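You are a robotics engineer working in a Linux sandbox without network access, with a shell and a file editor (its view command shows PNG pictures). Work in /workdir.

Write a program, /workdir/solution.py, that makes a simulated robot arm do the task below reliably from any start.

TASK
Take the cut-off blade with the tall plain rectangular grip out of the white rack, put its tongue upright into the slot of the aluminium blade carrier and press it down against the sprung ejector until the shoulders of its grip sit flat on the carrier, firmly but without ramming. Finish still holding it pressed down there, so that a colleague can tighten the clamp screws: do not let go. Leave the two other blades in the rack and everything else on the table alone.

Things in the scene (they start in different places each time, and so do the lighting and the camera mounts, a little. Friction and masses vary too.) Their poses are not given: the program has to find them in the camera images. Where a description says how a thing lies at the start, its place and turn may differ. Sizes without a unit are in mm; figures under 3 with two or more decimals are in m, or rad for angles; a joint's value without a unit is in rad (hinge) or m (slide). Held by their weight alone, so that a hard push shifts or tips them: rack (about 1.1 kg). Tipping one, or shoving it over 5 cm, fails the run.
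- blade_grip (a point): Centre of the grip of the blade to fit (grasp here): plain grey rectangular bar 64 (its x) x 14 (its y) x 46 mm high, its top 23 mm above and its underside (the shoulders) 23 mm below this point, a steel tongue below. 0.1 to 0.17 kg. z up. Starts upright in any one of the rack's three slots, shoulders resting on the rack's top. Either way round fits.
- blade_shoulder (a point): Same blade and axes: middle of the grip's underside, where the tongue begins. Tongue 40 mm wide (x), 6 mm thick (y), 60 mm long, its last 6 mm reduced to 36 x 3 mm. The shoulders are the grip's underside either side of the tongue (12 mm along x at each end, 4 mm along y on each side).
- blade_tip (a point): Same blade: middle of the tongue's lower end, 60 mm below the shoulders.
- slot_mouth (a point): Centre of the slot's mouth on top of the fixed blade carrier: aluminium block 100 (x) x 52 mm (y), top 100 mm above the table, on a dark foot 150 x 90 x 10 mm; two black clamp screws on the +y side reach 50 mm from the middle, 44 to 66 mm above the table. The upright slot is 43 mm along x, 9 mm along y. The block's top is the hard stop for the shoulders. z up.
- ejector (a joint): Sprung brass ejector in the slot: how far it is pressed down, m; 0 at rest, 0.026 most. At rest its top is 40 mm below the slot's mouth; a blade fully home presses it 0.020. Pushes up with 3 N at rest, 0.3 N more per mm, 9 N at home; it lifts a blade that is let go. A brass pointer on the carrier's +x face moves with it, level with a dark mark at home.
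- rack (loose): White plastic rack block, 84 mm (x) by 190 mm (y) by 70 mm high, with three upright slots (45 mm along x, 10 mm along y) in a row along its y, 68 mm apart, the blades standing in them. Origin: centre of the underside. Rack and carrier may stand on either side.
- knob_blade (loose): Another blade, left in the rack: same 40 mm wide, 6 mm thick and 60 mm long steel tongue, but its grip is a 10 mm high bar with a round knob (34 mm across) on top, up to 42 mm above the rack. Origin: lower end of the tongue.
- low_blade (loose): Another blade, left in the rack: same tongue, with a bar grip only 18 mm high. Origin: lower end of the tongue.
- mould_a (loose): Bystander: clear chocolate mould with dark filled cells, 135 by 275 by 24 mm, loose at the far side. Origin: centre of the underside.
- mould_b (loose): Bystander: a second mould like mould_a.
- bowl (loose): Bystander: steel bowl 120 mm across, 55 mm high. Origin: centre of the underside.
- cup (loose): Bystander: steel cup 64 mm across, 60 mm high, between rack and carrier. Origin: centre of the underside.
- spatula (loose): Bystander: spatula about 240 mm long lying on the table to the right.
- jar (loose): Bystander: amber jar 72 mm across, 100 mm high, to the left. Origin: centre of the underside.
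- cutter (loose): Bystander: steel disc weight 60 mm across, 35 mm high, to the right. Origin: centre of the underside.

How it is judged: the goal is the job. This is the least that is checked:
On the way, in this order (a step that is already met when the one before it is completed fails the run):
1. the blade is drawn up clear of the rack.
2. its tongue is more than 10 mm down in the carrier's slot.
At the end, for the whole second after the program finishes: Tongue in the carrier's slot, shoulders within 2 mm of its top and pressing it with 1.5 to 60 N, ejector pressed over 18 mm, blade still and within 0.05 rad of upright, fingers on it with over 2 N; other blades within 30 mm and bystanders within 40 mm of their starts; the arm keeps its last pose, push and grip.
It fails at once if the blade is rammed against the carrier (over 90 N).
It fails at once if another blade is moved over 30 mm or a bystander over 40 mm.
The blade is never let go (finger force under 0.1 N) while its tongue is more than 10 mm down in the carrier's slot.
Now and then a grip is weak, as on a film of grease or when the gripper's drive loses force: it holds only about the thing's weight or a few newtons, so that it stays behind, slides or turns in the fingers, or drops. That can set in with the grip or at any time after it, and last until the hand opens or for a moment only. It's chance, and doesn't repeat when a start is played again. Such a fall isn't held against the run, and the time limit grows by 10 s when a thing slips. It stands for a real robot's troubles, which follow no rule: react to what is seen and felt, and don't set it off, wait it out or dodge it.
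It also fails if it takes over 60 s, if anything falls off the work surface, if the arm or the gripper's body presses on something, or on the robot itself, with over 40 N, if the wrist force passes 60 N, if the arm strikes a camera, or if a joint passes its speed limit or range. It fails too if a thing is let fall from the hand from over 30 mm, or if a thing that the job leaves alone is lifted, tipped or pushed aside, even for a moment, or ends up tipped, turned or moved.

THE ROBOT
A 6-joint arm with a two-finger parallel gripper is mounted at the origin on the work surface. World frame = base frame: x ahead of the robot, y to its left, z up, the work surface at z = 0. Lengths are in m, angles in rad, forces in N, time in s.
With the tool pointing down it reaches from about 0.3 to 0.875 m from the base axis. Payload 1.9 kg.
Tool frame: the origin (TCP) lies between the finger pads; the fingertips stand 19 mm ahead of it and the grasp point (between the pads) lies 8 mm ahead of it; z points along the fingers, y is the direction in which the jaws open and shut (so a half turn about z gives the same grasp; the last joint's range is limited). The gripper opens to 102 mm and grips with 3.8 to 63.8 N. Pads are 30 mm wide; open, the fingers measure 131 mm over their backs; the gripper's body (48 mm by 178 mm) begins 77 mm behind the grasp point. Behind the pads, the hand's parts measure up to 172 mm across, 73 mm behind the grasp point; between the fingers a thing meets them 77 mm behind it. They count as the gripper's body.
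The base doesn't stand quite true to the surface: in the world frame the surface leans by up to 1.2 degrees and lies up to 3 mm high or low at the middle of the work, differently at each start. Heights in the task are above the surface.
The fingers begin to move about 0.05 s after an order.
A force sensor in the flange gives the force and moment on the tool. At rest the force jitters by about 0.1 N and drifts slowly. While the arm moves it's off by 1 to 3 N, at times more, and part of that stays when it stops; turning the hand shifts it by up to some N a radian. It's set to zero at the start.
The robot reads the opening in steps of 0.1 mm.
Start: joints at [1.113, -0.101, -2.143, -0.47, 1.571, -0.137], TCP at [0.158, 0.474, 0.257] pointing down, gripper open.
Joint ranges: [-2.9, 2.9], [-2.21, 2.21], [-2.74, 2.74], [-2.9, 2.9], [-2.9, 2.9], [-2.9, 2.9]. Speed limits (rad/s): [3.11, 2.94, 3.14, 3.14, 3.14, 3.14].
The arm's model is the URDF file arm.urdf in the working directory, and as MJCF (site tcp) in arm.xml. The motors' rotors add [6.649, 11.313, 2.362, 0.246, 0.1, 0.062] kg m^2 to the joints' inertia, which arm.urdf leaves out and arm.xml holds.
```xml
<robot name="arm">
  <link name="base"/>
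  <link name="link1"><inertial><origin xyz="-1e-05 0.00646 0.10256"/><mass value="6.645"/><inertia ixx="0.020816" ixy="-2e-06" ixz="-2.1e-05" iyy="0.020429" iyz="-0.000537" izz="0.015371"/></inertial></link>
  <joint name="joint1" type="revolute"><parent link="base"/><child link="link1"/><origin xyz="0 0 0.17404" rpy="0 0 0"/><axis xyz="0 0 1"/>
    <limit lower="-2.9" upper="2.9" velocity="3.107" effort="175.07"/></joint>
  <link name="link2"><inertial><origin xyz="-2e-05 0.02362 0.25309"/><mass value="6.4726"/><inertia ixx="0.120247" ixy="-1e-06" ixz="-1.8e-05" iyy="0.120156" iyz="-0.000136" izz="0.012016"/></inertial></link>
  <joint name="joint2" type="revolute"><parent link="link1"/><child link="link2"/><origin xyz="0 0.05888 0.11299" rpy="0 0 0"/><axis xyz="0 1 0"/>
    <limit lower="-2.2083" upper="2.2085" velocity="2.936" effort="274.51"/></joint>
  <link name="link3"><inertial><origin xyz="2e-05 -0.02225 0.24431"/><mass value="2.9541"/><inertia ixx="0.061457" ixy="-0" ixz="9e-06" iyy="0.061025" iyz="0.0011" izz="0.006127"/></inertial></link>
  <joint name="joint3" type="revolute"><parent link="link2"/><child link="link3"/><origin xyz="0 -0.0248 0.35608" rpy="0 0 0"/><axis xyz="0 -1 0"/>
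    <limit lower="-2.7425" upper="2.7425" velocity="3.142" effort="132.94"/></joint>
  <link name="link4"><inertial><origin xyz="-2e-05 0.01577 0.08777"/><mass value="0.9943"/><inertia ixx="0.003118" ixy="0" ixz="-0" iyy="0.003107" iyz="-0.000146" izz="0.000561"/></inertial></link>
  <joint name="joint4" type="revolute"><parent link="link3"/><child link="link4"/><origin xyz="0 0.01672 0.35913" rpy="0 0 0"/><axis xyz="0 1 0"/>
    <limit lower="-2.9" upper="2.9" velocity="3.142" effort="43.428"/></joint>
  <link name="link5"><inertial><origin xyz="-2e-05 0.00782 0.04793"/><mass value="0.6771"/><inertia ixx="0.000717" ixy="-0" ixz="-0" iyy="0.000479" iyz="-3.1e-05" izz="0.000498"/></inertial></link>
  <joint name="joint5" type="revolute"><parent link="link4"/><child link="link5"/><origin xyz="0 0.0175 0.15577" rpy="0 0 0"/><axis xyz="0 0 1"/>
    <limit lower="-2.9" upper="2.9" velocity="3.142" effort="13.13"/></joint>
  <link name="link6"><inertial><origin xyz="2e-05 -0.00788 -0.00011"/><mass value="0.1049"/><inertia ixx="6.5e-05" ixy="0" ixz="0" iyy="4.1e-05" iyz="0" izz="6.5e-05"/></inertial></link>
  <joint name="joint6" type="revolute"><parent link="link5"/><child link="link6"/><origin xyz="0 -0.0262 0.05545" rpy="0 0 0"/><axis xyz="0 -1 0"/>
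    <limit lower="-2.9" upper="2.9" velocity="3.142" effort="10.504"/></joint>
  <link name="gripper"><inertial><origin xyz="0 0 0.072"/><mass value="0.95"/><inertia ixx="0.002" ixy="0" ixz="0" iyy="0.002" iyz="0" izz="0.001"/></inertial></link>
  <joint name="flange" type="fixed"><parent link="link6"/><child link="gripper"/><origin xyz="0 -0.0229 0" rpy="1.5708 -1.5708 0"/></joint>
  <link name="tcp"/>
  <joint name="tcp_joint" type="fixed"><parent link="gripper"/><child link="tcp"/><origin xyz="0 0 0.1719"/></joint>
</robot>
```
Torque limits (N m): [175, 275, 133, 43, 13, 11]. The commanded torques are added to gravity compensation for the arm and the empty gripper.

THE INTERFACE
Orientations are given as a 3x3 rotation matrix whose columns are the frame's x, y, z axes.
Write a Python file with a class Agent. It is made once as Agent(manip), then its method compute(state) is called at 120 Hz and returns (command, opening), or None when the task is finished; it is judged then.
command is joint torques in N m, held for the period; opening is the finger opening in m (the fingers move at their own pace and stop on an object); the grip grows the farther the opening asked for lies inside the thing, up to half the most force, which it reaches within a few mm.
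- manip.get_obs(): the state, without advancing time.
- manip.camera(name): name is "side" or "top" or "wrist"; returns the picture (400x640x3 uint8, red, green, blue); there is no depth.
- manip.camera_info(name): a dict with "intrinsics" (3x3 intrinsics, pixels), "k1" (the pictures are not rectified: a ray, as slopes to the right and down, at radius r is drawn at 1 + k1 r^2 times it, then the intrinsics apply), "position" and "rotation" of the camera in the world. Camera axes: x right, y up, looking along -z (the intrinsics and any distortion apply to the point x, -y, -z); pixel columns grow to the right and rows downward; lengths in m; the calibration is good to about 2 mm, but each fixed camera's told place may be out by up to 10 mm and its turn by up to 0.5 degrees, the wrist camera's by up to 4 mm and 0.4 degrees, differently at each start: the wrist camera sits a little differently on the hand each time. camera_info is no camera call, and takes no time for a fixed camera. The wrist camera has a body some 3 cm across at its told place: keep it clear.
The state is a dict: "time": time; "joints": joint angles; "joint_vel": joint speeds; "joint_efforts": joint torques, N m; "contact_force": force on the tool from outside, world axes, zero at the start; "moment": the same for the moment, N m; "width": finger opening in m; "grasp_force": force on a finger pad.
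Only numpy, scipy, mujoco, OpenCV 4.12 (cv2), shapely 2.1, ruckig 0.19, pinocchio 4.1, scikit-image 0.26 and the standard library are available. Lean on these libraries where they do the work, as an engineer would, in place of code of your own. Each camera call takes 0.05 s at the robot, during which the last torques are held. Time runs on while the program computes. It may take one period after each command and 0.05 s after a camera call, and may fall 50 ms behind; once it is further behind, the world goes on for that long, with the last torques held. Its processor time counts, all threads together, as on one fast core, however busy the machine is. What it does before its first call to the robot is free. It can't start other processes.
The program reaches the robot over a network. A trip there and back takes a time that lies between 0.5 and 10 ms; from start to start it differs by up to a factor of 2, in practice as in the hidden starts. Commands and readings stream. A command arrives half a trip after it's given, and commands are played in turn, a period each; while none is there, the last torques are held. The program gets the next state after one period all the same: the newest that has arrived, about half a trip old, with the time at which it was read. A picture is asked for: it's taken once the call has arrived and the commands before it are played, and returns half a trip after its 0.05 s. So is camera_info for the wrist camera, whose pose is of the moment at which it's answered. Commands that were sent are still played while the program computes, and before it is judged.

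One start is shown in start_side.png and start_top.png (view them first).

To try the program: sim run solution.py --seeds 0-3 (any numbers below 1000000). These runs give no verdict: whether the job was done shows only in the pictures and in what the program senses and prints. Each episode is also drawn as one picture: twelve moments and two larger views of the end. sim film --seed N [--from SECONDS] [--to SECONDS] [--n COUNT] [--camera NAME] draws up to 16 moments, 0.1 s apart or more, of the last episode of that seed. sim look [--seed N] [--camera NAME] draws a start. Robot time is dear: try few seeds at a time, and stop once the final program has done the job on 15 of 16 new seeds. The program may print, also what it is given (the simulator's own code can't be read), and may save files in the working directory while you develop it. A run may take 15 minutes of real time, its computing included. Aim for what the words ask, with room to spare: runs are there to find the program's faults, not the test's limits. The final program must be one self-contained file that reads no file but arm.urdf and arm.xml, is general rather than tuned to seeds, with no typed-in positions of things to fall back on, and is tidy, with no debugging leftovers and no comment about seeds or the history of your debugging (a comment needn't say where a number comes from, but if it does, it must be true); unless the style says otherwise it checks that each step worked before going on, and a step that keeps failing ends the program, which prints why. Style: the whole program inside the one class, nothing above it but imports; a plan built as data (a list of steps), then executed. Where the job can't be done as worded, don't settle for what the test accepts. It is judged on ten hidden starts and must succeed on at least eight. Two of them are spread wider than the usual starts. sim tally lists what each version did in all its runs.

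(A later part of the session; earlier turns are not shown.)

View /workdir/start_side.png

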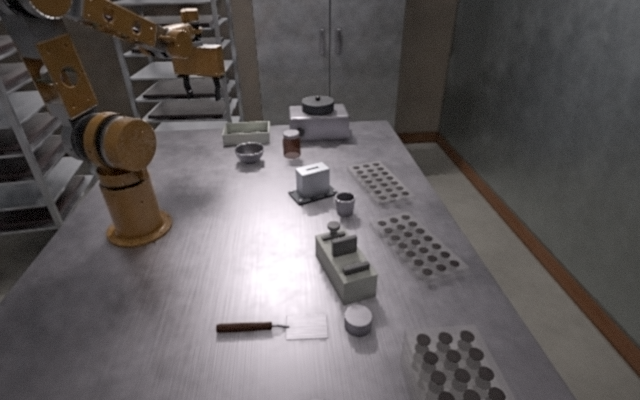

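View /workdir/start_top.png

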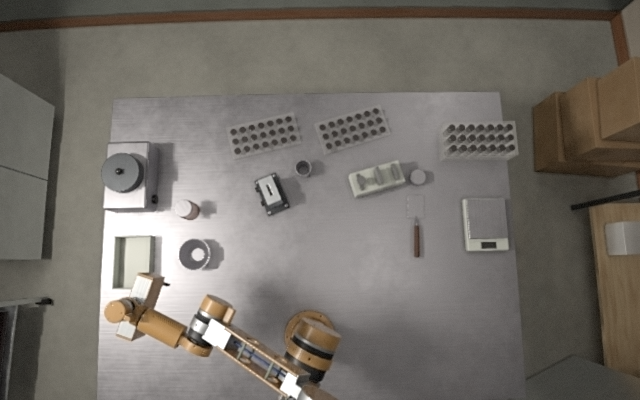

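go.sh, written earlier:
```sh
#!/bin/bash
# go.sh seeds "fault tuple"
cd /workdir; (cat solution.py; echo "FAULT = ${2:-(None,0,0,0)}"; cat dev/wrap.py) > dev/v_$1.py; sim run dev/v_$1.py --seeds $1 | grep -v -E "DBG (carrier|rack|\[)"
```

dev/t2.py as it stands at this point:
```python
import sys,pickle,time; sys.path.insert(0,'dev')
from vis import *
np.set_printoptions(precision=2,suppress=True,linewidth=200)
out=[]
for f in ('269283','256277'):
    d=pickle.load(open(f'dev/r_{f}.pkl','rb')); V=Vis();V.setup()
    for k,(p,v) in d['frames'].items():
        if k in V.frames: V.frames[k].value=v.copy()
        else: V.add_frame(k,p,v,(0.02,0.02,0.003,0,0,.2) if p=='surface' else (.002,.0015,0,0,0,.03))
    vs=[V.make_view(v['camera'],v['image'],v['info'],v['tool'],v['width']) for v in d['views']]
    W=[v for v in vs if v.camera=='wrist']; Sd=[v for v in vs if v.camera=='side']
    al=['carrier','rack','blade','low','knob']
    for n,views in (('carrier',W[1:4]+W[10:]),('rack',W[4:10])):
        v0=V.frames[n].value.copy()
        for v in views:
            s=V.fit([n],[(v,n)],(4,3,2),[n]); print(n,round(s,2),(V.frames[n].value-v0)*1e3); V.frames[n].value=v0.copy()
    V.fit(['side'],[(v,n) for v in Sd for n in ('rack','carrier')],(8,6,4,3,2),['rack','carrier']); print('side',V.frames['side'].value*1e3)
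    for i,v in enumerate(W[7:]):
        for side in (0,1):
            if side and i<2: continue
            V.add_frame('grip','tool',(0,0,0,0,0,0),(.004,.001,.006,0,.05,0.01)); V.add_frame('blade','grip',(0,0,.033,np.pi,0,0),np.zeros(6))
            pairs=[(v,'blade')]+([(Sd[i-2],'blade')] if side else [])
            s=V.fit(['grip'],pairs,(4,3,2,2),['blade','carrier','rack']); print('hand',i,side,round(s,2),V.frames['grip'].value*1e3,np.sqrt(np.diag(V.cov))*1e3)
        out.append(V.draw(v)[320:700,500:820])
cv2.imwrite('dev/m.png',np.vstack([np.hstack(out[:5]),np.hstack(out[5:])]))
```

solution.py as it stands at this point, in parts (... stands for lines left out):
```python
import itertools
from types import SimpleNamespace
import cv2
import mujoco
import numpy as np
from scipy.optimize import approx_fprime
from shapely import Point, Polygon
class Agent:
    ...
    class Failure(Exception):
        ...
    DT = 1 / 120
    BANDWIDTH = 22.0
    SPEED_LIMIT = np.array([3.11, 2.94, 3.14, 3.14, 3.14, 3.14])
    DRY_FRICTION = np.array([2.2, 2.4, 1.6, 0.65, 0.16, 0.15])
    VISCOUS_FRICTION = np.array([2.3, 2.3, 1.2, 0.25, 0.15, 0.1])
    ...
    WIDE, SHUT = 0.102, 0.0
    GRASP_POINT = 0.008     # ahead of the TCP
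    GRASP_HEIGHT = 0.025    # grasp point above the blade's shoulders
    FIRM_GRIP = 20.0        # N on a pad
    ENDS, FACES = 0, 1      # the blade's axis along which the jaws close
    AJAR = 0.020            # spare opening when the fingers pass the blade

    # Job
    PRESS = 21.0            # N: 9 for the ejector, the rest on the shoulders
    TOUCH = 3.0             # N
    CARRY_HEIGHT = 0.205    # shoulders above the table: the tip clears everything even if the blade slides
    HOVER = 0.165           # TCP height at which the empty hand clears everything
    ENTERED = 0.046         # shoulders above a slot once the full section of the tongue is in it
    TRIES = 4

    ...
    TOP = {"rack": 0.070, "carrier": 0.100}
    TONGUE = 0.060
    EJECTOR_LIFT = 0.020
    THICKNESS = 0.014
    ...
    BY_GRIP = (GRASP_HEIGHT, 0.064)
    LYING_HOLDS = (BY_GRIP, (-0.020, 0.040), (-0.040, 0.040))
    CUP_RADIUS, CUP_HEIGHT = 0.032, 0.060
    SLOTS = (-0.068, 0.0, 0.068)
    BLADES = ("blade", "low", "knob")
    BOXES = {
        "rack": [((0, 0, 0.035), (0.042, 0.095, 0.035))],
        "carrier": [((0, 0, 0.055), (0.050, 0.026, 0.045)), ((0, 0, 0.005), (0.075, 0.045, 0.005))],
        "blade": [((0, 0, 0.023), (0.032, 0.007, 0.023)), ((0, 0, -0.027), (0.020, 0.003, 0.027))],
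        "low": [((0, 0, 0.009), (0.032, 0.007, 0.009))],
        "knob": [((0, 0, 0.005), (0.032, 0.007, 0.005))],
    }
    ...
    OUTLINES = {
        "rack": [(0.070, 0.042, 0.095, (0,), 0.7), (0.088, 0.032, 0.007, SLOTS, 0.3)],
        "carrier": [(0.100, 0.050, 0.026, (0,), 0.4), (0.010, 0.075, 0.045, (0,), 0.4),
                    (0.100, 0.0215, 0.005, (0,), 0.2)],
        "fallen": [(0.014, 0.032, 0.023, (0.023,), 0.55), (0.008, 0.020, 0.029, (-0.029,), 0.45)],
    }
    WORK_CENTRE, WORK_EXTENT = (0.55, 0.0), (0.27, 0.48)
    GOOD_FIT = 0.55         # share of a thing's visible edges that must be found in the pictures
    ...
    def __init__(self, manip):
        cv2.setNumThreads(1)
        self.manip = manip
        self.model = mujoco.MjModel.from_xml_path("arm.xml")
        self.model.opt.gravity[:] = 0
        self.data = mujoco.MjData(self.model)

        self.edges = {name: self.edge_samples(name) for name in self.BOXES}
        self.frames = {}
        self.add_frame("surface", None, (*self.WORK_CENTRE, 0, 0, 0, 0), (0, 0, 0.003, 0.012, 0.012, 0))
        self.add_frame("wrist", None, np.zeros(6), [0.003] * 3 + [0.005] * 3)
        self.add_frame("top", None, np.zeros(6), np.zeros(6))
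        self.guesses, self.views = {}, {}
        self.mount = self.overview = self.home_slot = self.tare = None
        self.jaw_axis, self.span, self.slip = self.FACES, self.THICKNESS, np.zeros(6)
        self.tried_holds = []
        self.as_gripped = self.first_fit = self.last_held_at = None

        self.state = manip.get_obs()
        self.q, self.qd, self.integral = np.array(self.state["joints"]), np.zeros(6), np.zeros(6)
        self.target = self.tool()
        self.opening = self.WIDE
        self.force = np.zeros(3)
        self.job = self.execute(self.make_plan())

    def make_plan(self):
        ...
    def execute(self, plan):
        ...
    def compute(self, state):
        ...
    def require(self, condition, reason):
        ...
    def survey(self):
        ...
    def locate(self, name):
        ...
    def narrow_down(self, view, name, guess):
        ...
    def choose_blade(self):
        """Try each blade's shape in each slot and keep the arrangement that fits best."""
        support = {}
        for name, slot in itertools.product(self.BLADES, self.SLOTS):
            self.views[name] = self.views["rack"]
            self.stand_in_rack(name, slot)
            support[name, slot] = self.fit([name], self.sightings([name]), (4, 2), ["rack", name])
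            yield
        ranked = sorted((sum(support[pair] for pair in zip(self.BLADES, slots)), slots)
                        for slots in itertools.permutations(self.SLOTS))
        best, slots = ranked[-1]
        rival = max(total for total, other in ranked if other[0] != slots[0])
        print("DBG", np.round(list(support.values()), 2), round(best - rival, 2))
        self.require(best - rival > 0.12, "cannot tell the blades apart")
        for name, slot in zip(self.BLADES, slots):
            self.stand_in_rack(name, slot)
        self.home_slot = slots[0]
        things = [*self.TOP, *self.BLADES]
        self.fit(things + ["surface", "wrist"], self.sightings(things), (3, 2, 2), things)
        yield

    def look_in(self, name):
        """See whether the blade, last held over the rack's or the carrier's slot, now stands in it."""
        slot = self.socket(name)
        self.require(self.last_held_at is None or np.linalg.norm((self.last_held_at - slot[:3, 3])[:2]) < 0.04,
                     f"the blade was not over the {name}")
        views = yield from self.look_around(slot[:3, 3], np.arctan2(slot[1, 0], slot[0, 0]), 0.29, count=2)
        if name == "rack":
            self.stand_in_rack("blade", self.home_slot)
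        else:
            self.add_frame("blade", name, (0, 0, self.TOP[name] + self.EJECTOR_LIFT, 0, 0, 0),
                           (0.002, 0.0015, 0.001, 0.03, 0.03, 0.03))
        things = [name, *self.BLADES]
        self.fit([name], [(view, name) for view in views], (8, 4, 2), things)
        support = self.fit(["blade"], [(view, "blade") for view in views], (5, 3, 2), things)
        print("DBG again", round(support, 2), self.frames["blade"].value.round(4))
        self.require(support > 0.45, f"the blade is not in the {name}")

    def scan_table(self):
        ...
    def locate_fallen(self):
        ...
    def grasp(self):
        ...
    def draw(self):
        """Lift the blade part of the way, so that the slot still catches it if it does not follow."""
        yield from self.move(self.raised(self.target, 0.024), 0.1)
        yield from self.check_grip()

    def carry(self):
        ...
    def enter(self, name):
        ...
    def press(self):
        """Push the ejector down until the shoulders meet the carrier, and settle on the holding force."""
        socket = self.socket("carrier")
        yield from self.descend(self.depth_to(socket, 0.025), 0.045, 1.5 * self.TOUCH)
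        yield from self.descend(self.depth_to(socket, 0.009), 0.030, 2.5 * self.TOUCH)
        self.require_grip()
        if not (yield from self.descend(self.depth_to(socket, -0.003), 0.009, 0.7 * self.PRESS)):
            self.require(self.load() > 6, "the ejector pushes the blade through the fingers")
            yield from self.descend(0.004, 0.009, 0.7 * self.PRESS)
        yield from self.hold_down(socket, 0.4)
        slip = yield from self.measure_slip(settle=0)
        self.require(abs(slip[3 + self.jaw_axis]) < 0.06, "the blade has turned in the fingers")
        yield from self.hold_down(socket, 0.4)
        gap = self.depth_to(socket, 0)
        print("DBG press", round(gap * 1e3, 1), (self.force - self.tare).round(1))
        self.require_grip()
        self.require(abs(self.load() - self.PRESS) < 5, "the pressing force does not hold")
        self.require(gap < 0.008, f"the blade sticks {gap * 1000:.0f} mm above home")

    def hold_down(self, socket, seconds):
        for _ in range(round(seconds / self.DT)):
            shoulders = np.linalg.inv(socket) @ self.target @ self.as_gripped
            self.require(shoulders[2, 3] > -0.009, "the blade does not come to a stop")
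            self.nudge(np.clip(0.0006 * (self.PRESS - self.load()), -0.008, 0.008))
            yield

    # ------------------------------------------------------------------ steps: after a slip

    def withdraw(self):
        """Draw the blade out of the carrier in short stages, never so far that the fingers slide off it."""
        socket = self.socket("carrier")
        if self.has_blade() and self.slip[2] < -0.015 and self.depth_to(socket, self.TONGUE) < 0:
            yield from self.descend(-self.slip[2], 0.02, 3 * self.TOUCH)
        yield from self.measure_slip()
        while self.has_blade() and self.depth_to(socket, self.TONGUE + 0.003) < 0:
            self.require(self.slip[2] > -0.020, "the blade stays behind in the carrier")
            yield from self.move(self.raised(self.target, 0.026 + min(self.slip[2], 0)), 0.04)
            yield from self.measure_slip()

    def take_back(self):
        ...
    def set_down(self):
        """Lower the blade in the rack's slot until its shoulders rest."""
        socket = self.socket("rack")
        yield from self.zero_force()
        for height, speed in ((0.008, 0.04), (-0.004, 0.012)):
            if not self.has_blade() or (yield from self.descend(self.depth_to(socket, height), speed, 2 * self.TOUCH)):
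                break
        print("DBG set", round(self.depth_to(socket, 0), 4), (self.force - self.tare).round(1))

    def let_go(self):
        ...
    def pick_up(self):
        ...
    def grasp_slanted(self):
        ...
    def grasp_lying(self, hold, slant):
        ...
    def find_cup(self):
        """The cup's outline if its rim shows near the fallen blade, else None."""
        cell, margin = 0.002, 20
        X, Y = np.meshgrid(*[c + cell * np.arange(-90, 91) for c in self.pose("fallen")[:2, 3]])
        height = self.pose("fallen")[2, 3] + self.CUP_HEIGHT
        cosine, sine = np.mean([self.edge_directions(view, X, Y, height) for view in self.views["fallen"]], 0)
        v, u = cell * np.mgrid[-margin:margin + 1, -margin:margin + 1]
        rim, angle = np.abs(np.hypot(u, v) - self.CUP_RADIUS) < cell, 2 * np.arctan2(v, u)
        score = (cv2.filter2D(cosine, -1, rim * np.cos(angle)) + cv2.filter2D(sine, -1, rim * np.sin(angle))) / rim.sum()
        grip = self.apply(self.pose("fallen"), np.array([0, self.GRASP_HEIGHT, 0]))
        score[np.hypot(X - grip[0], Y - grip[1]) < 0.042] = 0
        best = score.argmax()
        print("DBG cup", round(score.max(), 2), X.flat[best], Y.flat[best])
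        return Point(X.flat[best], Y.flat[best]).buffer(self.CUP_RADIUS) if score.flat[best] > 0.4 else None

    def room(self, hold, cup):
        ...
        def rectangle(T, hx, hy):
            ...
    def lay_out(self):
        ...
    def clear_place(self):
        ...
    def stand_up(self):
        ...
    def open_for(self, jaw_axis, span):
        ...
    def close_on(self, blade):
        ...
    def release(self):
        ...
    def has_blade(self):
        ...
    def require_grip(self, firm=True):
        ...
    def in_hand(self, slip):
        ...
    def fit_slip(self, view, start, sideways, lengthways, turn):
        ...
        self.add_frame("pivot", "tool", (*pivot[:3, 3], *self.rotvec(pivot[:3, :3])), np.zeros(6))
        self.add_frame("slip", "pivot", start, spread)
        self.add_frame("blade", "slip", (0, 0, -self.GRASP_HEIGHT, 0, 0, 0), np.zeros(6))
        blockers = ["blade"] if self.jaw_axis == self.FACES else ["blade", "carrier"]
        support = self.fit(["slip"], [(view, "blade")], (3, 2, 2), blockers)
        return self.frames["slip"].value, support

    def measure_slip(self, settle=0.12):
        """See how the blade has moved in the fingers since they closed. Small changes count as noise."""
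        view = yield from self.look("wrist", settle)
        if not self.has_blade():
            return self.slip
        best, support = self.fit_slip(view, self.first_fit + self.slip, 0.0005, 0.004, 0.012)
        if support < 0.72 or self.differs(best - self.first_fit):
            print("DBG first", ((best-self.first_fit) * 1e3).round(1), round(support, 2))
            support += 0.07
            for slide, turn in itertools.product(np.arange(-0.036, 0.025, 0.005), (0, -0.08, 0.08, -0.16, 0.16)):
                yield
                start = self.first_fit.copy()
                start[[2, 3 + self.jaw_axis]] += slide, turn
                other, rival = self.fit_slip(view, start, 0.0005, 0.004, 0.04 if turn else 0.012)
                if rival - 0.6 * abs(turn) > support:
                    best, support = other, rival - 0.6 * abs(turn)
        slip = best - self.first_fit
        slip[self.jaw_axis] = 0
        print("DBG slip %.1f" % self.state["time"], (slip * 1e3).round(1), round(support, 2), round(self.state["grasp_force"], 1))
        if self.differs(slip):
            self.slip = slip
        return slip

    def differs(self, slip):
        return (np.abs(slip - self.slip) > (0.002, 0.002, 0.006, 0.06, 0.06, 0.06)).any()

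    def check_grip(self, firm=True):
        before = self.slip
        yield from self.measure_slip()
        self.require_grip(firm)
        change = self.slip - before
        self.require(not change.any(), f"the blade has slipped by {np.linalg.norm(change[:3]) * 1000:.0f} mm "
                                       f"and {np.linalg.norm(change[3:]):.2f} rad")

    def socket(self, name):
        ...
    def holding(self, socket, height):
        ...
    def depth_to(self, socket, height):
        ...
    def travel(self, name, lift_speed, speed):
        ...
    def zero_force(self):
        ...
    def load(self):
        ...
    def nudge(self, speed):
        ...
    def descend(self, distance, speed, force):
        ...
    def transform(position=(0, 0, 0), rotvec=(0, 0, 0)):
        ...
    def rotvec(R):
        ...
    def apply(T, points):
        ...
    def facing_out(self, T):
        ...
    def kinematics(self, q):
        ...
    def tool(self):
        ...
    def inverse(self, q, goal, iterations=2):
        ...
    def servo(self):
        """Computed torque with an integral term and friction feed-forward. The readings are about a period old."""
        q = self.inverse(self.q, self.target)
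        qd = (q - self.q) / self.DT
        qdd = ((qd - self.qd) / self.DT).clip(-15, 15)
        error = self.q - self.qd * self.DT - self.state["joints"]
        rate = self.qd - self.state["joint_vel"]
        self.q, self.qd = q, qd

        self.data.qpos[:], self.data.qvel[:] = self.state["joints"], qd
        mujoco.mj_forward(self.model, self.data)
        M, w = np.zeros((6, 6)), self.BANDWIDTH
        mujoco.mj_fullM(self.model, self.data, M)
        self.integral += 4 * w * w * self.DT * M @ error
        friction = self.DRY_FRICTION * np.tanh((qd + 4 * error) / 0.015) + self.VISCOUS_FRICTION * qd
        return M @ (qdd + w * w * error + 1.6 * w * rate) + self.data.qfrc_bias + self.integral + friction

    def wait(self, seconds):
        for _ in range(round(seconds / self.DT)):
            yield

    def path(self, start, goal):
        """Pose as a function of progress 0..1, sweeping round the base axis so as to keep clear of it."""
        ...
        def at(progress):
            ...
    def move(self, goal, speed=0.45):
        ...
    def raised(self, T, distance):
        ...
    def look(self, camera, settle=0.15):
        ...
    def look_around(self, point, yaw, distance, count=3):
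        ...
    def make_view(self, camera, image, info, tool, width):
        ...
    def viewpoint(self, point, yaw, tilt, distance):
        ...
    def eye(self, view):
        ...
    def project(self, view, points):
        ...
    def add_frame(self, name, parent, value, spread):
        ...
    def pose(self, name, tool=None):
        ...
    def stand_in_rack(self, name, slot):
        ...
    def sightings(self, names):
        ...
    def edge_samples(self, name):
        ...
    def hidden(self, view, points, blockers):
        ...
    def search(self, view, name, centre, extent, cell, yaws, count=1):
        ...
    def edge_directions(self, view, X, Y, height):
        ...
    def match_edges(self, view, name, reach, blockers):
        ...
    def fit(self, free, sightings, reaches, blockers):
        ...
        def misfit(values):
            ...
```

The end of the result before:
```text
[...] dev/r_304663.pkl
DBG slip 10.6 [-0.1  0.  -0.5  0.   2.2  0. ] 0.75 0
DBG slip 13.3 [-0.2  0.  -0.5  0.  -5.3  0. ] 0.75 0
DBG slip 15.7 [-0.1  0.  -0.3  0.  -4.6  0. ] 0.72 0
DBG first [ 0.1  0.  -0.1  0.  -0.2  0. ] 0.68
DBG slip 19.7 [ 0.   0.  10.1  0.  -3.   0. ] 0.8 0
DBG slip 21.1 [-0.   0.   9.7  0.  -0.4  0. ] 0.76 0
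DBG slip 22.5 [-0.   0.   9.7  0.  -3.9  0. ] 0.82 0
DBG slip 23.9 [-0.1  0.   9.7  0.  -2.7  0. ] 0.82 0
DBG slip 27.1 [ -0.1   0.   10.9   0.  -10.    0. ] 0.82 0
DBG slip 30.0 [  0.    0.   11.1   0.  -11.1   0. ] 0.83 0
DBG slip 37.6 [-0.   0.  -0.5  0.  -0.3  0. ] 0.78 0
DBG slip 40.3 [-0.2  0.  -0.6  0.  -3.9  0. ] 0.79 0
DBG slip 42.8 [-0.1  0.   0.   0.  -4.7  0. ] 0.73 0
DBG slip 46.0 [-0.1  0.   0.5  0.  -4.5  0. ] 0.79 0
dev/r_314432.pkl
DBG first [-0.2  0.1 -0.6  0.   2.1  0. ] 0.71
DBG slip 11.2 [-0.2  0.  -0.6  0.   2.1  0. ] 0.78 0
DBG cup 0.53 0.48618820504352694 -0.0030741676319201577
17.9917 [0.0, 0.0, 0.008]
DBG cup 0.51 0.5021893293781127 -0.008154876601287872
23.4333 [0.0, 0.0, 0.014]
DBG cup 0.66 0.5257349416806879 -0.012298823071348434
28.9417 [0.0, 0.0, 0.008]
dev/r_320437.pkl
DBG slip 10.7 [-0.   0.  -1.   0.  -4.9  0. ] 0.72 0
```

```bash
cd /workdir; python - <<'E'
s=open('solution.py').read()
def rep(a,b):
    global s
    assert s.count(a)==1,(s.count(a),a)
    s=s.replace(a,b)
rep('score.flat[best] > 0.4 ','score.flat[best] > 0.44 ')
rep('''        self.home_slot = slots[0]
''','''        self.home_slot, self.last_held_at = slots[0], self.pose("blade")[:3, 3]
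''')
rep('''self.require(self.last_held_at is None or np.linalg.norm((self.last_held_at - slot[:3, 3])[:2]) < 0.04,
                     f"the blade was not over the {name}")''','''self.require(np.linalg.norm((self.last_held_at - slot[:3, 3])[:2]) < 0.04, f"the blade was not over the {name}")''')
open('solution.py','w').write(s)
import pickle,numpy as np
L=pickle.load(open('dev/r_304663.pkl','rb'))['log']; np.set_printoptions(precision=2,suppress=True)
for r in L[(L[:,0]>17)&(L[:,0]<20)][::30]: print(r[0],r[3]*1e3,r[7:10],r[13]*1e3,r[14])
E
dev/go.sh 13 '("carry",1.2,0.075,0.0148)'; dev/go.sh 14 '("carry",1.2,0.055,0.0145)';  dev/go.sh 15 '("carry",1.5,99,0.01397)'
```

```text
17.0083 144.0820750681099 [-3.63  6.95  5.16] 13.938 3.733622096478939
17.2583 137.86747645924692 [-3.74  8.03  6.43] 13.938 3.7255170196294785
17.5083 135.7730409563928 [-2.45  7.09  7.07] 13.938 3.726152591407299
17.7583 133.68960861390778 [-1.38  7.83  7.05] 13.938 3.7211764231324196
18.0083 131.47256217336582 [-0.94  7.69  7.88] 13.938 3.714636415243149
18.2583 129.2226761025907 [-0.3   7.39  7.39] 13.938 3.716490715742111
18.5083 127.15658732420745 [-1.1   7.54  8.09] 13.938 3.735504224896431
18.7583 125.1294955528367 [-1.1   7.64  7.65] 13.938 3.7407829239964485
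19.0083 123.07964890771275 [-1.81  8.01  8.42] 13.938 3.739783801138401
19.2583 121.13087360163368 [-1.8   8.13  7.88] 13.938 3.731262870132923
19.5083 119.54571527153875 [-1.7   7.95  7.47] 13.938 3.751635029911995
19.8083 119.56583934345811 [-1.26  8.02  7.99] 13.938 3.7251246348023415
seed 13: stopped at 60.00 s: out of time (60.0 s, 0.65 s of it while the program computed)
  peaks (forces smoothed over 0.04 s; joint_speed as a share of its limit): {'wrist_N': 43.89, 'joint_speed': 0.69}
  printed:
      > 0.0 survey
      > 0.4 locate carrier
      > 4.6 locate rack
      > 8.2 choose blade
      > 8.5 grasp
    DBG grip [-0.9  0.3 -0.3  0.   0.1  0. ] 0.74
      > 10.3 draw
    DBG first [-0.1  0.1 -0.5  0.  -1.5  0. ] 0.7
    DBG slip 11.6 [-0.1  0.  -0.5  0.  -1.5  0. ] 0.77 31.9
      > 11.6 carry
    14.2 s, 'carry' failed: the blade is not in the hand
      > 14.2 take back
    14.2 s, 'take back' failed: the blade is not in the hand
      > 14.2 let go
      > 14.7 look in rack
    14.7 s, 'look in rack' failed: the blade was not over the rack
      > 14.7 look in carrier
    14.7 s, 'look in carrier' failed: the blade was not over the carrier
      > 14.7 scan table
    DBG scan [[0.538, 0.074, 3.665], [0.406, 0.267, 3.037], [0.446, 0.334, 4.503], [0.706, 0.272, 1.78]]
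      > 16.1 locate fallen
    DBG fallen [0.538 0.074 3.665] [0.536 0.074 3.735] 0.69 [ 0.      0.      0.0067 -1.5204  0.      0.    ]
      > 18.2 pick up
    DBG cup 0.66 0.48566474567148804 -0.0012705731326212027
    DBG room [ 0.486 -0.001] {(0.025, 0.064): 0.0, (-0.02, 0.04): 0.015, (-0.04, 0.04): 0.034}
      > 22.8 lay out
      > 28.0 locate laid
    DBG fallen [ 0.332 -0.224  2.548] [ 0.332 -0.222  2.548] 0.69 [ 0.      0.      0.0059 -1.529   0.      0.    ]
      > 30.0 grasp slanted
      > 35.8 stand up
    DBG stand [-0.4 -0.2  0.6  2.6  0.   0. ] 0.68
      > 38.5 carry
    DBG slip 40.0 [ 0. -0. -0.  1.  0.  0.] 0.75 31.9
      > 40.0 enter carrier
    DBG enter carrier (0, 0) False 0.0459 [-0.1  1.3  0. ]
      > 41.9 press
    DBG first [-0.1 -0.1  0.  -0.2  0.   0. ] 0.65
    DBG slip 44.9 [ 0.000e+00 -1.000e-01 -4.000e-01 -1.593e+02  0.000e+00  0.000e+00] 0.78 31.9
    44.9 s, 'press' failed: the blade has turned in the fingers
      > 44.9 withdraw
    DBG first [-2.000e-01 -1.000e-01 -5.000e-01 -1.593e+02  0.000e+00  0.000e+00] 0.66
    DBG slip 45.6 [ 0.  -0.  -6.   0.1  0.   0. ] 0.75 31.9
    DBG first [-0.1 -0.  -5.7  0.4  0.   0. ] 0.51
    DBG slip 47.1 [ 0.  -0.   0.1  0.3  0.   0. ] 0.8 31.9
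    DBG slip 48.2 [0.  0.  0.1 0.7 0.  0. ] 0.8 31.9
    DBG slip 49.3 [0.  0.  0.1 1.6 0.  0. ] 0.76 31.9
      > 49.3 take back
    DBG first [-0.1  0.   0.3  2.7  0.   0. ] 0.62
    DBG slip 52.8 [0.  0.  0.3 2.7 0.  0. ] 0.69 31.9
      > 52.8 enter rack
    DBG enter rack (0, 0) False 0.0459 [-0.9 -0.1 -0.4]
    DBG first [-0.1 -0.   0.2  0.3  0.   0. ] 0.65
    DBG slip 55.6 [ 0.  -0.   0.2  0.3  0.   0. ] 0.72 31.9
      > 55.6 set down
    DBG set 0.0015 [-1.8  0.3  6.7]
      > 57.1 let go
      > 57.9 look in rack
    /workdir/dev/r_314432.pkl
    DBG again 0.7 [ 0.0001 -0.0675  0.07    0.      0.      0.0021]
      > 59.9 grasp
seed 13 drawn, picture: /workdir/pics/film_20_13.png
1 run
seed 14: ran (37.12 s, 0.7 s of it while the program computed)
  peaks (forces smoothed over 0.04 s; joint_speed as a share of its limit): {'wrist_N': 33.73, 'joint_speed': 0.68}
  printed:
      > 0.0 survey
      > 0.4 locate carrier
      > 5.0 locate rack
      > 8.6 choose blade
      > 8.9 grasp
    DBG grip [-0.7  0.1 -0.2  0.   0.5  0. ] 0.61
      > 10.7 draw
    DBG first [-0.1  0.1 -1.   0.   4.2  0. ] 0.64
    DBG slip 12.0 [-0.1  0.  -1.   0.   4.2  0. ] 0.71 31.8
      > 12.0 carry
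    DBG first [-0.1  0.2 -0.3  0.   0.2  0. ] 0.51
    DBG slip 15.0 [ -0.1   0.  -11.1   0.   -0.6   0. ] 0.61 31.8
    15.0 s, 'carry' failed: the blade has slipped by 11 mm and 0.00 rad
      > 15.0 take back
    DBG first [ -0.2   0.1 -13.1   0.   -3.2   0. ] 0.57
    DBG slip 17.6 [ -0.2   0.  -17.9   0.   -4.7   0. ] 0.69 31.8
      > 17.6 enter rack
    DBG enter rack (0, 0) False 0.0459 [-0.1  0.4  0.3]
    DBG first [ -0.3  -0.2 -17.9   0.   -6.1   0. ] 0.65
    DBG slip 20.2 [ -0.3   0.  -17.9   0.   -6.1   0. ] 0.72 31.8
      > 20.2 set down
    DBG set -0.0041 [0.1 0.2 1.4]
      > 22.3 let go
      > 23.0 look in rack
    DBG again 0.66 [ 0.001  -0.0679  0.07    0.      0.     -0.0082]
      > 24.9 grasp
    DBG grip [-0.6  0.1 -0.2  0.  -0.1  0. ] 0.61
      > 26.7 draw
    DBG first [-0.1 -0.  -1.3  0.   3.4  0. ] 0.59
    DBG slip 28.0 [-0.1  0.  -1.3  0.   3.4  0. ] 0.66 31.9
      > 28.0 carry
    DBG first [ 0.1  0.1 -3.8  0.  -3.7  0. ] 0.66
    DBG slip 31.0 [ 0.1  0.  -3.8  0.  -3.7  0. ] 0.73 31.9
      > 31.0 enter carrier
    DBG enter carrier (0, 0) False 0.0459 [-0.3 -0.7 -1.3]
      > 32.9 press
    DBG first [-0.1  0.1 -0.7  0.   0.8  0. ] 0.63
    DBG slip 35.4 [-0.1  0.  -5.1  0.  -0.1  0. ] 0.73 31.9
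    DBG press 4.1 [ 4.6 -2.9 20.3]
    35.8 s, done: the blade is home and held down.
    /workdir/dev/r_278130.pkl
seed 14 drawn, picture: /workdir/pics/film_21_14.png
1 run
seed 15: ran (41.82 s, 0.74 s of it while the program computed)
  peaks (forces smoothed over 0.04 s; joint_speed as a share of its limit): {'wrist_N': 21.82, 'joint_speed': 0.67}
  printed:
      > 0.0 survey
      > 0.4 locate carrier
      > 4.1 locate rack
      > 7.3 choose blade
      > 7.6 grasp
    DBG grip [-0.6  0.1 -0.3  0.   0.8  0. ] 0.74
      > 9.4 draw
    DBG slip 10.1 [-0.2  0.  -1.1  0.   3.   0. ] 0.76 31.9
      > 10.1 carry
    DBG slip 12.3 [-0.3  0.  -1.2  0.  -2.9  0. ] 0.74 31.9
      > 12.3 enter carrier
    DBG enter carrier (0, 0) False 0.0459 [-0.7 -0.2 -0.1]
      > 14.2 press
    16.5 s, 'press' failed: the ejector pushes the blade through the fingers
      > 16.5 withdraw
    DBG first [-0.1  0.1  1.7  0.  -3.   0. ] 0.53
    DBG slip 17.2 [-0.1  0.  10.4  0.   0.6  0. ] 0.73 31.9
    DBG first [-0.1  0.   9.4  0.  -6.3  0. ] 0.7
    DBG slip 18.9 [-0.1  0.   9.4  0.  -6.3  0. ] 0.77 31.9
    DBG slip 20.0 [-0.2  0.  10.1  0.  -2.   0. ] 0.73 31.9
    DBG slip 21.1 [-0.2  0.  10.1  0.  -1.5  0. ] 0.77 31.9
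      > 21.1 take back
    DBG slip 23.5 [-0.3  0.  10.1  0.   0.2  0. ] 0.77 31.9
      > 23.5 enter rack
    DBG enter rack (0, 0) False 0.0459 [ 0.4 -0.7  0.3]
    DBG slip 25.7 [-0.2  0.  10.1  0.  -1.4  0. ] 0.73 31.9
      > 25.7 set down
    DBG set -0.0028 [-2.8  1.1  6.3]
      > 27.7 let go
      > 28.5 look in rack
    DBG again 0.74 [ 0.0007 -0.0681  0.07    0.      0.     -0.0105]
      > 30.5 grasp
    DBG grip [-0.9  0.2 -0.2  0.   1.   0. ] 0.74
      > 32.3 draw
    DBG first [-0.2  0.  -0.9  0.   3.5  0. ] 0.71
    DBG slip 33.5 [-0.2  0.  -0.9  0.   3.5  0. ] 0.78 31.9
      > 33.5 carry
    DBG slip 35.7 [-0.2  0.  -1.6  0.   0.7  0. ] 0.74 31.9
      > 35.7 enter carrier
    DBG enter carrier (0, 0) False 0.0459 [ 0.9 -0.1 -0.7]
      > 37.6 press
    DBG slip 40.1 [-0.2  0.  -1.1  0.   4.5  0. ] 0.75 31.9
    DBG press -1.0 [ 1.3 -0.9 21.5]
    40.5 s, done: the blade is home and held down.
    /workdir/dev/r_265952.pkl
seed 15 drawn, picture: /workdir/pics/film_22_15.png
1 run
```

```bash
cd /workdir; python - <<'E'
import pickle,numpy as np,cv2
np.set_printoptions(precision=1,suppress=True,linewidth=200)
for f in ('314432','278130'):
    L=pickle.load(open(f'dev/r_{f}.pkl','rb'))['log']; F=np.linalg.norm(L[:,7:10],axis=1); i=F.argmax(); print(f,[(int(t),round(F[(L[:,0]>=t)&(L[:,0]<t+1)].max())) for t in range(8,int(L[-1,0]))])
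    for r in L[i-24:i+30:3]: print('%.2f'%r[0],r[1:4]*1e3,r[4:7]*1e3,r[7:10],round(r[13]*1e3,1),round(r[14],1))
print(L[(L[:,0]>26.6)&(L[:,0]<35),14].min())
for r in L[(L[:,0]>33)&(L[:,0]<34.4)][::8]: print('%.2f'%r[0],r[1:4]*1e3,r[7:10])
d=pickle.load(open('dev/r_278130.pkl','rb')); ims=[]
for v in d['views']:
    if v['camera']=='wrist' and .013<v['width']<.0145:
        im=v['image'][160:290,305:375,::-1].astype(float); im=(im/np.percentile(im,97)*230).clip(0,255).astype(np.uint8)
        im=cv2.resize(im,None,fx=3,fy=3,interpolation=cv2.INTER_CUBIC); cv2.putText(im,'%.1f'%v['t'],(5,380),0,.7,(0,255,255),2); ims.append(im)
cv2.imwrite('dev/m.png',np.hstack(ims))
E
```

View /workdir/dev/m.png

```text
314432 [(8, 5), (9, 6), (10, 6), (11, 7), (12, 8), (13, 7), (14, 7), (15, 8), (16, 6), (17, 5), (18, 8), (19, 8), (20, 7), (21, 8), (22, 13), (23, 9), (24, 12), (25, 8), (26, 13), (27, 8), (28, 8), (29, 7), (30, 7), (31, 4), (32, 3), (33, 3), (34, 3), (35, 6), (36, 6), (37, 6), (38, 6), (39, 8), (40, 6), (41, 6), (42, 7), (43, 19), (44, 35), (45, 44), (46, 12), (47, 9), (48, 6), (49, 7), (50, 7), (51, 7), (52, 4), (53, 6), (54, 5), (55, 5), (56, 5), (57, 10)]
45.39 [671.4 -79.  129.5] [670.6 -77.8 128. ] [-2.9 10.7 38.9] 63.7 31.9
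45.42 [671.5 -79.  129.5] [670.6 -77.8 128. ] [-3.2 11.  39.7] 63.7 31.9
45.44 [671.4 -79.  129.4] [670.6 -77.8 128. ] [-3.2 11.2 39.7] 63.7 31.9
45.47 [671.5 -79.  129.5] [670.6 -77.8 128. ] [-2.9 11.1 40.3] 63.7 31.9
45.49 [671.4 -79.  129.4] [670.6 -77.8 128. ] [-3.5 11.1 40.7] 63.7 31.9
45.52 [671.4 -79.  129.4] [670.6 -77.8 128. ] [-3.2 11.2 40.8] 63.7 31.9
45.54 [671.4 -79.  129.4] [670.6 -77.8 128. ] [-3.2 11.  41.4] 63.7 31.9
45.57 [671.4 -79.  129.4] [670.6 -77.8 128. ] [-3.3 11.1 41.8] 63.7 31.9
45.59 [671.5 -79.  129.4] [670.6 -77.8 128. ] [-3.7 11.  42.5] 63.7 31.9
45.62 [671.5 -79.  129.4] [670.6 -77.8 128. ] [-3.4 10.8 42.3] 63.7 31.9
45.64 [671.5 -79.  129.4] [670.6 -77.8 128.2] [-3.7 10.8 42.2] 63.7 31.9
45.67 [671.4 -79.  129.4] [670.6 -77.8 128.4] [-2.3  9.7 40. ] 63.7 31.9
45.69 [671.4 -79.  129.5] [670.6 -77.8 128.7] [ 0.7  7.2 35. ] 63.7 31.9
45.72 [671.4 -79.  129.5] [670.6 -77.8 129.1] [ 4.8  2.9 27.4] 63.7 31.9
45.74 [671.4 -78.9 129.6] [670.6 -77.8 129.7] [ 6.5  0.2 20.8] 63.7 31.9
45.77 [671.3 -78.6 129.6] [670.6 -77.8 130.3] [ 6.5 -0.3 18.1] 63.7 31.9
45.79 [671.2 -78.2 129.7] [670.6 -77.8 131.1] [ 5.9 -0.1 16.5] 63.7 31.9
45.82 [670.8 -77.8 129.7] [670.6 -77.8 132. ] [ 5.1 -0.6 14.4] 63.7 31.9
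278130 [(8, 4), (9, 3), (10, 3), (11, 3), (12, 5), (13, 11), (14, 3), (15, 5), (16, 4), (17, 3), (18, 4), (19, 4), (20, 3), (21, 3), (22, 3), (23, 4), (24, 4), (25, 3), (26, 3), (27, 3), (28, 5), (29, 6), (30, 4), (31, 4), (32, 3), (33, 7), (34, 26)]
35.22 [ 595.8 -307.9  139.9] [ 594.8 -307.4  138.7] [-5.6  3.1 29.7] 13.8 31.9
35.24 [ 595.8 -307.9  139.9] [ 594.8 -307.4  138.7] [-5.4  3.1 30.3] 13.8 31.9
35.27 [ 595.8 -307.9  139.9] [ 594.8 -307.4  138.7] [-5.8  3.2 31. ] 13.8 31.9
35.29 [ 595.8 -307.9  139.9] [ 594.8 -307.4  138.7] [-6.1  3.5 31.4] 13.8 31.9
35.32 [ 595.8 -307.9  139.9] [ 594.8 -307.4  138.7] [-6.5  3.6 31.9] 13.8 31.9
35.34 [ 595.8 -307.9  139.9] [ 594.8 -307.4  138.7] [-5.9  3.4 32.5] 13.8 31.9
35.37 [ 595.8 -307.9  139.9] [ 594.8 -307.4  138.7] [-6.3  3.5 32.6] 13.8 31.9
35.39 [ 595.8 -307.9  139.9] [ 594.8 -307.4  138.7] [-6.1  3.3 33. ] 13.8 31.9
35.42 [ 595.8 -307.9  139.9] [ 594.8 -307.4  138.7] [-6.5  3.5 33.5] 13.8 31.9
35.44 [ 595.7 -307.9  140. ] [ 594.8 -307.4  138.9] [ 0.  -0.2 24.1] 13.8 31.9
35.47 [ 595.7 -307.9  140. ] [ 594.8 -307.4  139. ] [ 0.7 -0.5 25.5] 13.8 31.9
35.49 [ 595.7 -307.9  140. ] [ 594.8 -307.4  139.1] [ 0.6 -0.8 25.5] 13.8 31.9
35.52 [ 595.7 -307.9  140. ] [ 594.8 -307.4  139.2] [ 0.6 -0.7 25.3] 13.8 31.9
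35.54 [ 595.7 -307.9  140. ] [ 594.8 -307.3  139.3] [ 0.7 -0.7 25.5] 13.8 31.9
35.57 [ 595.7 -307.9  140. ] [ 594.8 -307.3  139.4] [ 0.9 -0.9 24.9] 13.8 31.9
35.59 [ 595.7 -307.9  140. ] [ 594.8 -307.3  139.4] [ 1.6 -1.2 23.6] 13.8 31.9
35.62 [ 595.7 -307.9  140. ] [ 594.8 -307.3  139.5] [ 1.6 -1.2 23.2] 13.8 31.9
35.64 [ 595.7 -307.9  140. ] [ 594.8 -307.3  139.5] [ 2.  -1.  22.3] 13.8 31.9
13.172831386327744
33.01 [ 594.7 -307.   175.4] [ 0.2  0.6 -2.9]
33.08 [ 594.7 -307.   172.4] [ 0.5  1.2 -1.9]
33.14 [ 594.7 -307.1  169.5] [-0.   0.2 -2. ]
33.21 [ 594.8 -307.1  166.5] [ 0.1  0.9 -1.5]
33.27 [ 594.8 -307.1  163.5] [ 0.1  0.2 -1.3]
33.34 [ 594.8 -307.2  160.5] [-0.7 -0.3 -1.9]
33.41 [ 595.1 -307.4  158.8] [-1.5  0.7  1.8]
33.48 [ 595.4 -307.6  157.1] [-1.1  0.9  2.3]
33.54 [ 595.5 -307.6  155.2] [-1.5  0.9  2.5]
33.61 [ 595.5 -307.7  153.1] [-0.9  0.9  2.9]
33.67 [ 595.5 -307.7  151.1] [-1.   1.3  4.5]
33.74 [ 595.5 -307.7  149.2] [-0.8  1.5  4.6]
33.81 [ 595.5 -307.7  147.2] [-1.1  0.1  5.2]
33.88 [ 595.6 -307.7  145.2] [-1.1  0.1  5.4]
33.94 [ 595.6 -307.7  144.2] [-0.8  0.8  6.1]
34.01 [ 595.6 -307.7  143.5] [-0.2  0.5  7. ]
34.08 [ 595.6 -307.7  142.8] [-0.3  0.5  7.6]
34.14 [ 595.5 -307.7  142.2] [0.2 0.6 6.8]
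34.21 [ 595.5 -307.7  141.6] [0.6 0.8 6.7]
34.27 [ 595.5 -307.7  140.9] [0.7 0.7 6.9]
34.34 [ 595.5 -307.7  140.3] [0.8 0.1 7.3]
```

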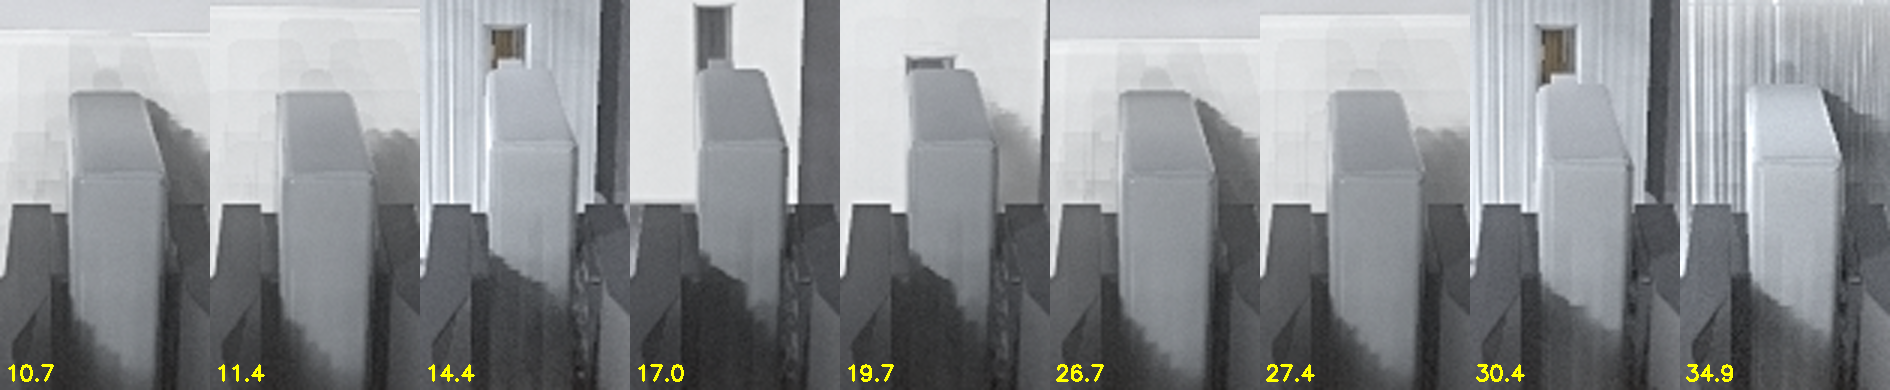

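```bash
cd /workdir; python - <<'E'
s=open('solution.py').read()
def rep(a,b):
    global s
    assert s.count(a)==1,(s.count(a),a)
    s=s.replace(a,b)
def between(a,b,new):
    global s
    i=s.index(a); j=s.index(b,i); s=s[:i]+new+s[j:]
between('''        yield from self.hold_down(socket, 0.4)
        slip''','''    # ------------------------------------------------------------------ steps: after a slip''','''        yield from self.hold_down(0.7)
        if self.depth_to(socket, 0.005) > 0:    # an early stop is right only if the blade has slid down as far
            yield from self.measure_slip(turns=(0,))
            yield from self.hold_down(0.3)
        gap = self.depth_to(socket, 0)
        print("DBG press", round(gap * 1e3, 1), (self.force - self.tare).round(1))
        self.require(gap < 0.008, f"the blade sticks {gap * 1000:.0f} mm above home")

    def hold_down(self, seconds):
        """Steer the push to PRESS without moving. That is more than the ejector gives, so it proves the hard stop."""
        up, start = self.pose("surface")[:3, 2], self.tool()[:3, 3]
        for _ in range(round(seconds / self.DT)):
            self.settle_here()
            self.integral -= self.kinematics(self.q)[1][:3].T @ up * 4 * (self.PRESS - self.load()) * self.DT
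            self.require((start - self.target[:3, 3]) @ up < 0.003, "the blade does not come to a stop")
            yield
        self.require_grip()
        self.require(abs(self.load() - self.PRESS) < 5, "the pressing force does not hold")

''')
rep('PRESS = 21.0 ','PRESS = 24.0 ')
s=s.replace('0.7 * self.PRESS','0.6 * self.PRESS')
rep('''    def wait(self''','''    def settle_here(self):
        """Make the present pose the target, keeping the torques, so that nothing winds up against a contact."""
        self.integral += self.stiffness @ (self.q - self.state["joints"])
        self.q, self.qd, self.target = np.array(self.state["joints"]), np.zeros(6), self.tool()

    def wait(self''')
rep('''        self.integral += 4 * w * w * self.DT * M @ error
''','''        self.stiffness = w * w * M
        self.integral += 4 * self.DT * self.stiffness @ error
''')
rep('''M @ (qdd + w * w * error + 1.6 * w * rate) + self.data''','''M @ (qdd + 1.6 * w * rate) + self.stiffness @ error + self.data''')
rep('''        self.target = self.tool()
        self.opening''','''        self.target, self.stiffness = self.tool(), np.zeros((6, 6))
        self.opening''')
rep('def measure_slip(self, settle=0.12):','def measure_slip(self, turns=(0, -0.08, 0.08, -0.16, 0.16)):')
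rep('view = yield from self.look("wrist", settle)','view = yield from self.look("wrist", settle=0.12)')
rep('np.arange(-0.036, 0.025, 0.005), (0, -0.08, 0.08, -0.16, 0.16))','np.arange(-0.036, 0.025, 0.005), turns)')
rep('''3 * self.TOUCH)
        yield from self.measure_slip()''','''3 * self.TOUCH)
        yield from self.measure_slip(turns=(0,))''')
rep('''0)), 0.04)
            yield from self.measure_slip()''','''0)), 0.04)
            yield from self.measure_slip(turns=(0,))''')
rep('(-0.004, 0.012)','(-0.009, 0.012)')
rep('''        yield from self.move(self.raised(self.target, 0.024), 0.1)
        yield from self.check_grip()''','''        yield from self.move(self.raised(self.target, 0.024), 0.1)
        yield from self.check_grip(turns=(0,))''')
rep('''    def check_grip(self, firm=True):
        before = self.slip
        yield from self.measure_slip()''','''    def check_grip(self, firm=True, turns=TURNS):
        before = self.slip
        yield from self.measure_slip(turns)''')
rep('turns=(0, -0.08, 0.08, -0.16, 0.16)','turns=TURNS')
rep('''    AJAR =''','''    TURNS = (0, -0.08, 0.08, -0.16, 0.16)   # rad; turns in the fingers to try when the blade hangs free
    AJAR =''')
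open('solution.py','w').write(s)
E
dev/go.sh 16 '("carry",1.6,0.3,0.018)'; dev/go.sh 17 '("enter carrier",1.7,0.3,0.018)'
```

```text
seed 16: ran (46.5 s, 0.71 s of it while the program computed)
  peaks (forces smoothed over 0.04 s; joint_speed as a share of its limit): {'wrist_N': 25.62, 'joint_speed': 0.69}
  printed:
      > 0.0 survey
      > 0.4 locate carrier
      > 4.6 locate rack
      > 8.0 choose blade
      > 8.3 grasp
    DBG grip [-1.2  0.2 -0.2  0.  -0.3  0. ] 0.6
      > 10.3 draw
    DBG first [-0.1  0.  -0.5  0.  -1.4  0. ] 0.54
    DBG slip 11.1 [-0.1  0.  -0.5  0.  -1.4  0. ] 0.61 31.8
      > 11.1 carry
    13.6 s, 'carry' failed: the blade is not in the hand
      > 13.6 take back
    13.6 s, 'take back' failed: the blade is not in the hand
      > 13.6 let go
      > 14.2 look in rack
    14.2 s, 'look in rack' failed: the blade was not over the rack
      > 14.2 look in carrier
    DBG again 0.33 [-1.000e-03  1.000e-04  1.199e-01 -2.130e-02  7.500e-03  3.350e-02]
    16.0 s, 'look in carrier' failed: the blade is not in the carrier
      > 16.0 scan table
    DBG scan [[0.538, -0.022, 5.655], [0.573, 0.03, 2.513], [0.5, -0.07, 2.513], [0.565, -0.142, 5.131]]
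      > 16.9 locate fallen
    DBG fallen [ 0.538 -0.022  5.655] [ 0.534 -0.022  5.69 ] 0.75 [ 0.      0.      0.0057 -1.5319  0.      0.    ]
      > 18.9 pick up
    DBG cup 0.67 0.5848069384853111 0.03572560188341194
    DBG room [0.585 0.036] {(0.025, 0.064): 0.003, (-0.02, 0.04): 0.006, (-0.04, 0.04): 0.0}
      > 23.4 lay out
      > 28.5 locate laid
    DBG fallen [ 0.332 -0.232 -0.61 ] [ 0.332 -0.232 -0.61 ] 0.72 [ 0.      0.      0.0058 -1.5365  0.      0.    ]
      > 30.5 grasp slanted
      > 36.1 stand up
    DBG stand [-0.5  0.1  0.2  2.6  0.   0. ] 0.63
      > 38.8 carry
    DBG first [-0.1 -0.  -0.  -1.5  0.   0. ] 0.67
    DBG slip 40.8 [ 0.  -0.  -0.  -1.5  0.   0. ] 0.74 31.9
      > 40.8 enter carrier
    DBG enter carrier (0, 0) False 0.0459 [ 0.9 -0.5  0.3]
      > 42.7 press
    DBG press 1.5 [-0.6 -2.8 22.2]
    45.2 s, done: the blade is home and held down.
    /workdir/dev/r_274710.pkl
seed 16 drawn, picture: /workdir/pics/film_23_16.png
1 run
seed 17: ran (22.92 s, 0.76 s of it while the program computed)
  peaks (forces smoothed over 0.04 s; joint_speed as a share of its limit): {'wrist_N': 25.37, 'joint_speed': 0.66}
  printed:
      > 0.0 survey
      > 0.4 locate carrier
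      > 3.8 locate rack
      > 7.5 choose blade
      > 7.9 grasp
    DBG grip [-0.5  0.4 -0.1  0.  -0.4  0. ] 0.82
      > 9.7 draw
    DBG slip 10.4 [-0.   0.  -0.2  0.  -1.4  0. ] 0.78 31.9
      > 10.4 carry
    DBG slip 13.2 [-0.1  0.  -1.5  0.   4.4  0. ] 0.75 31.9
      > 13.2 enter carrier
    DBG enter carrier (0, 0) False 0.0459 [ 0.7 -0.3  1.8]
    15.1 s, 'enter carrier' failed: the blade is not in the hand
      > 15.1 withdraw
      > 15.3 take back
    15.3 s, 'take back' failed: the blade is not in the hand
      > 15.3 let go
      > 15.8 look in rack
    15.8 s, 'look in rack' failed: the blade was not over the rack
      > 15.8 look in carrier
    DBG again 0.79 [ 1.000e-04  2.000e-04  1.198e-01 -2.280e-02  2.000e-04  8.300e-03]
      > 17.8 grasp there
    DBG grip [-0.9  0.1 -0.1  0.  -0.   0. ] 0.73
      > 19.5 press
    DBG press -0.2 [-10.1  -3.6  22.9]
    21.6 s, done: the blade is home and held down.
    /workdir/dev/r_290788.pkl
seed 17 drawn, picture: /workdir/pics/film_24_17.png
1 run
```

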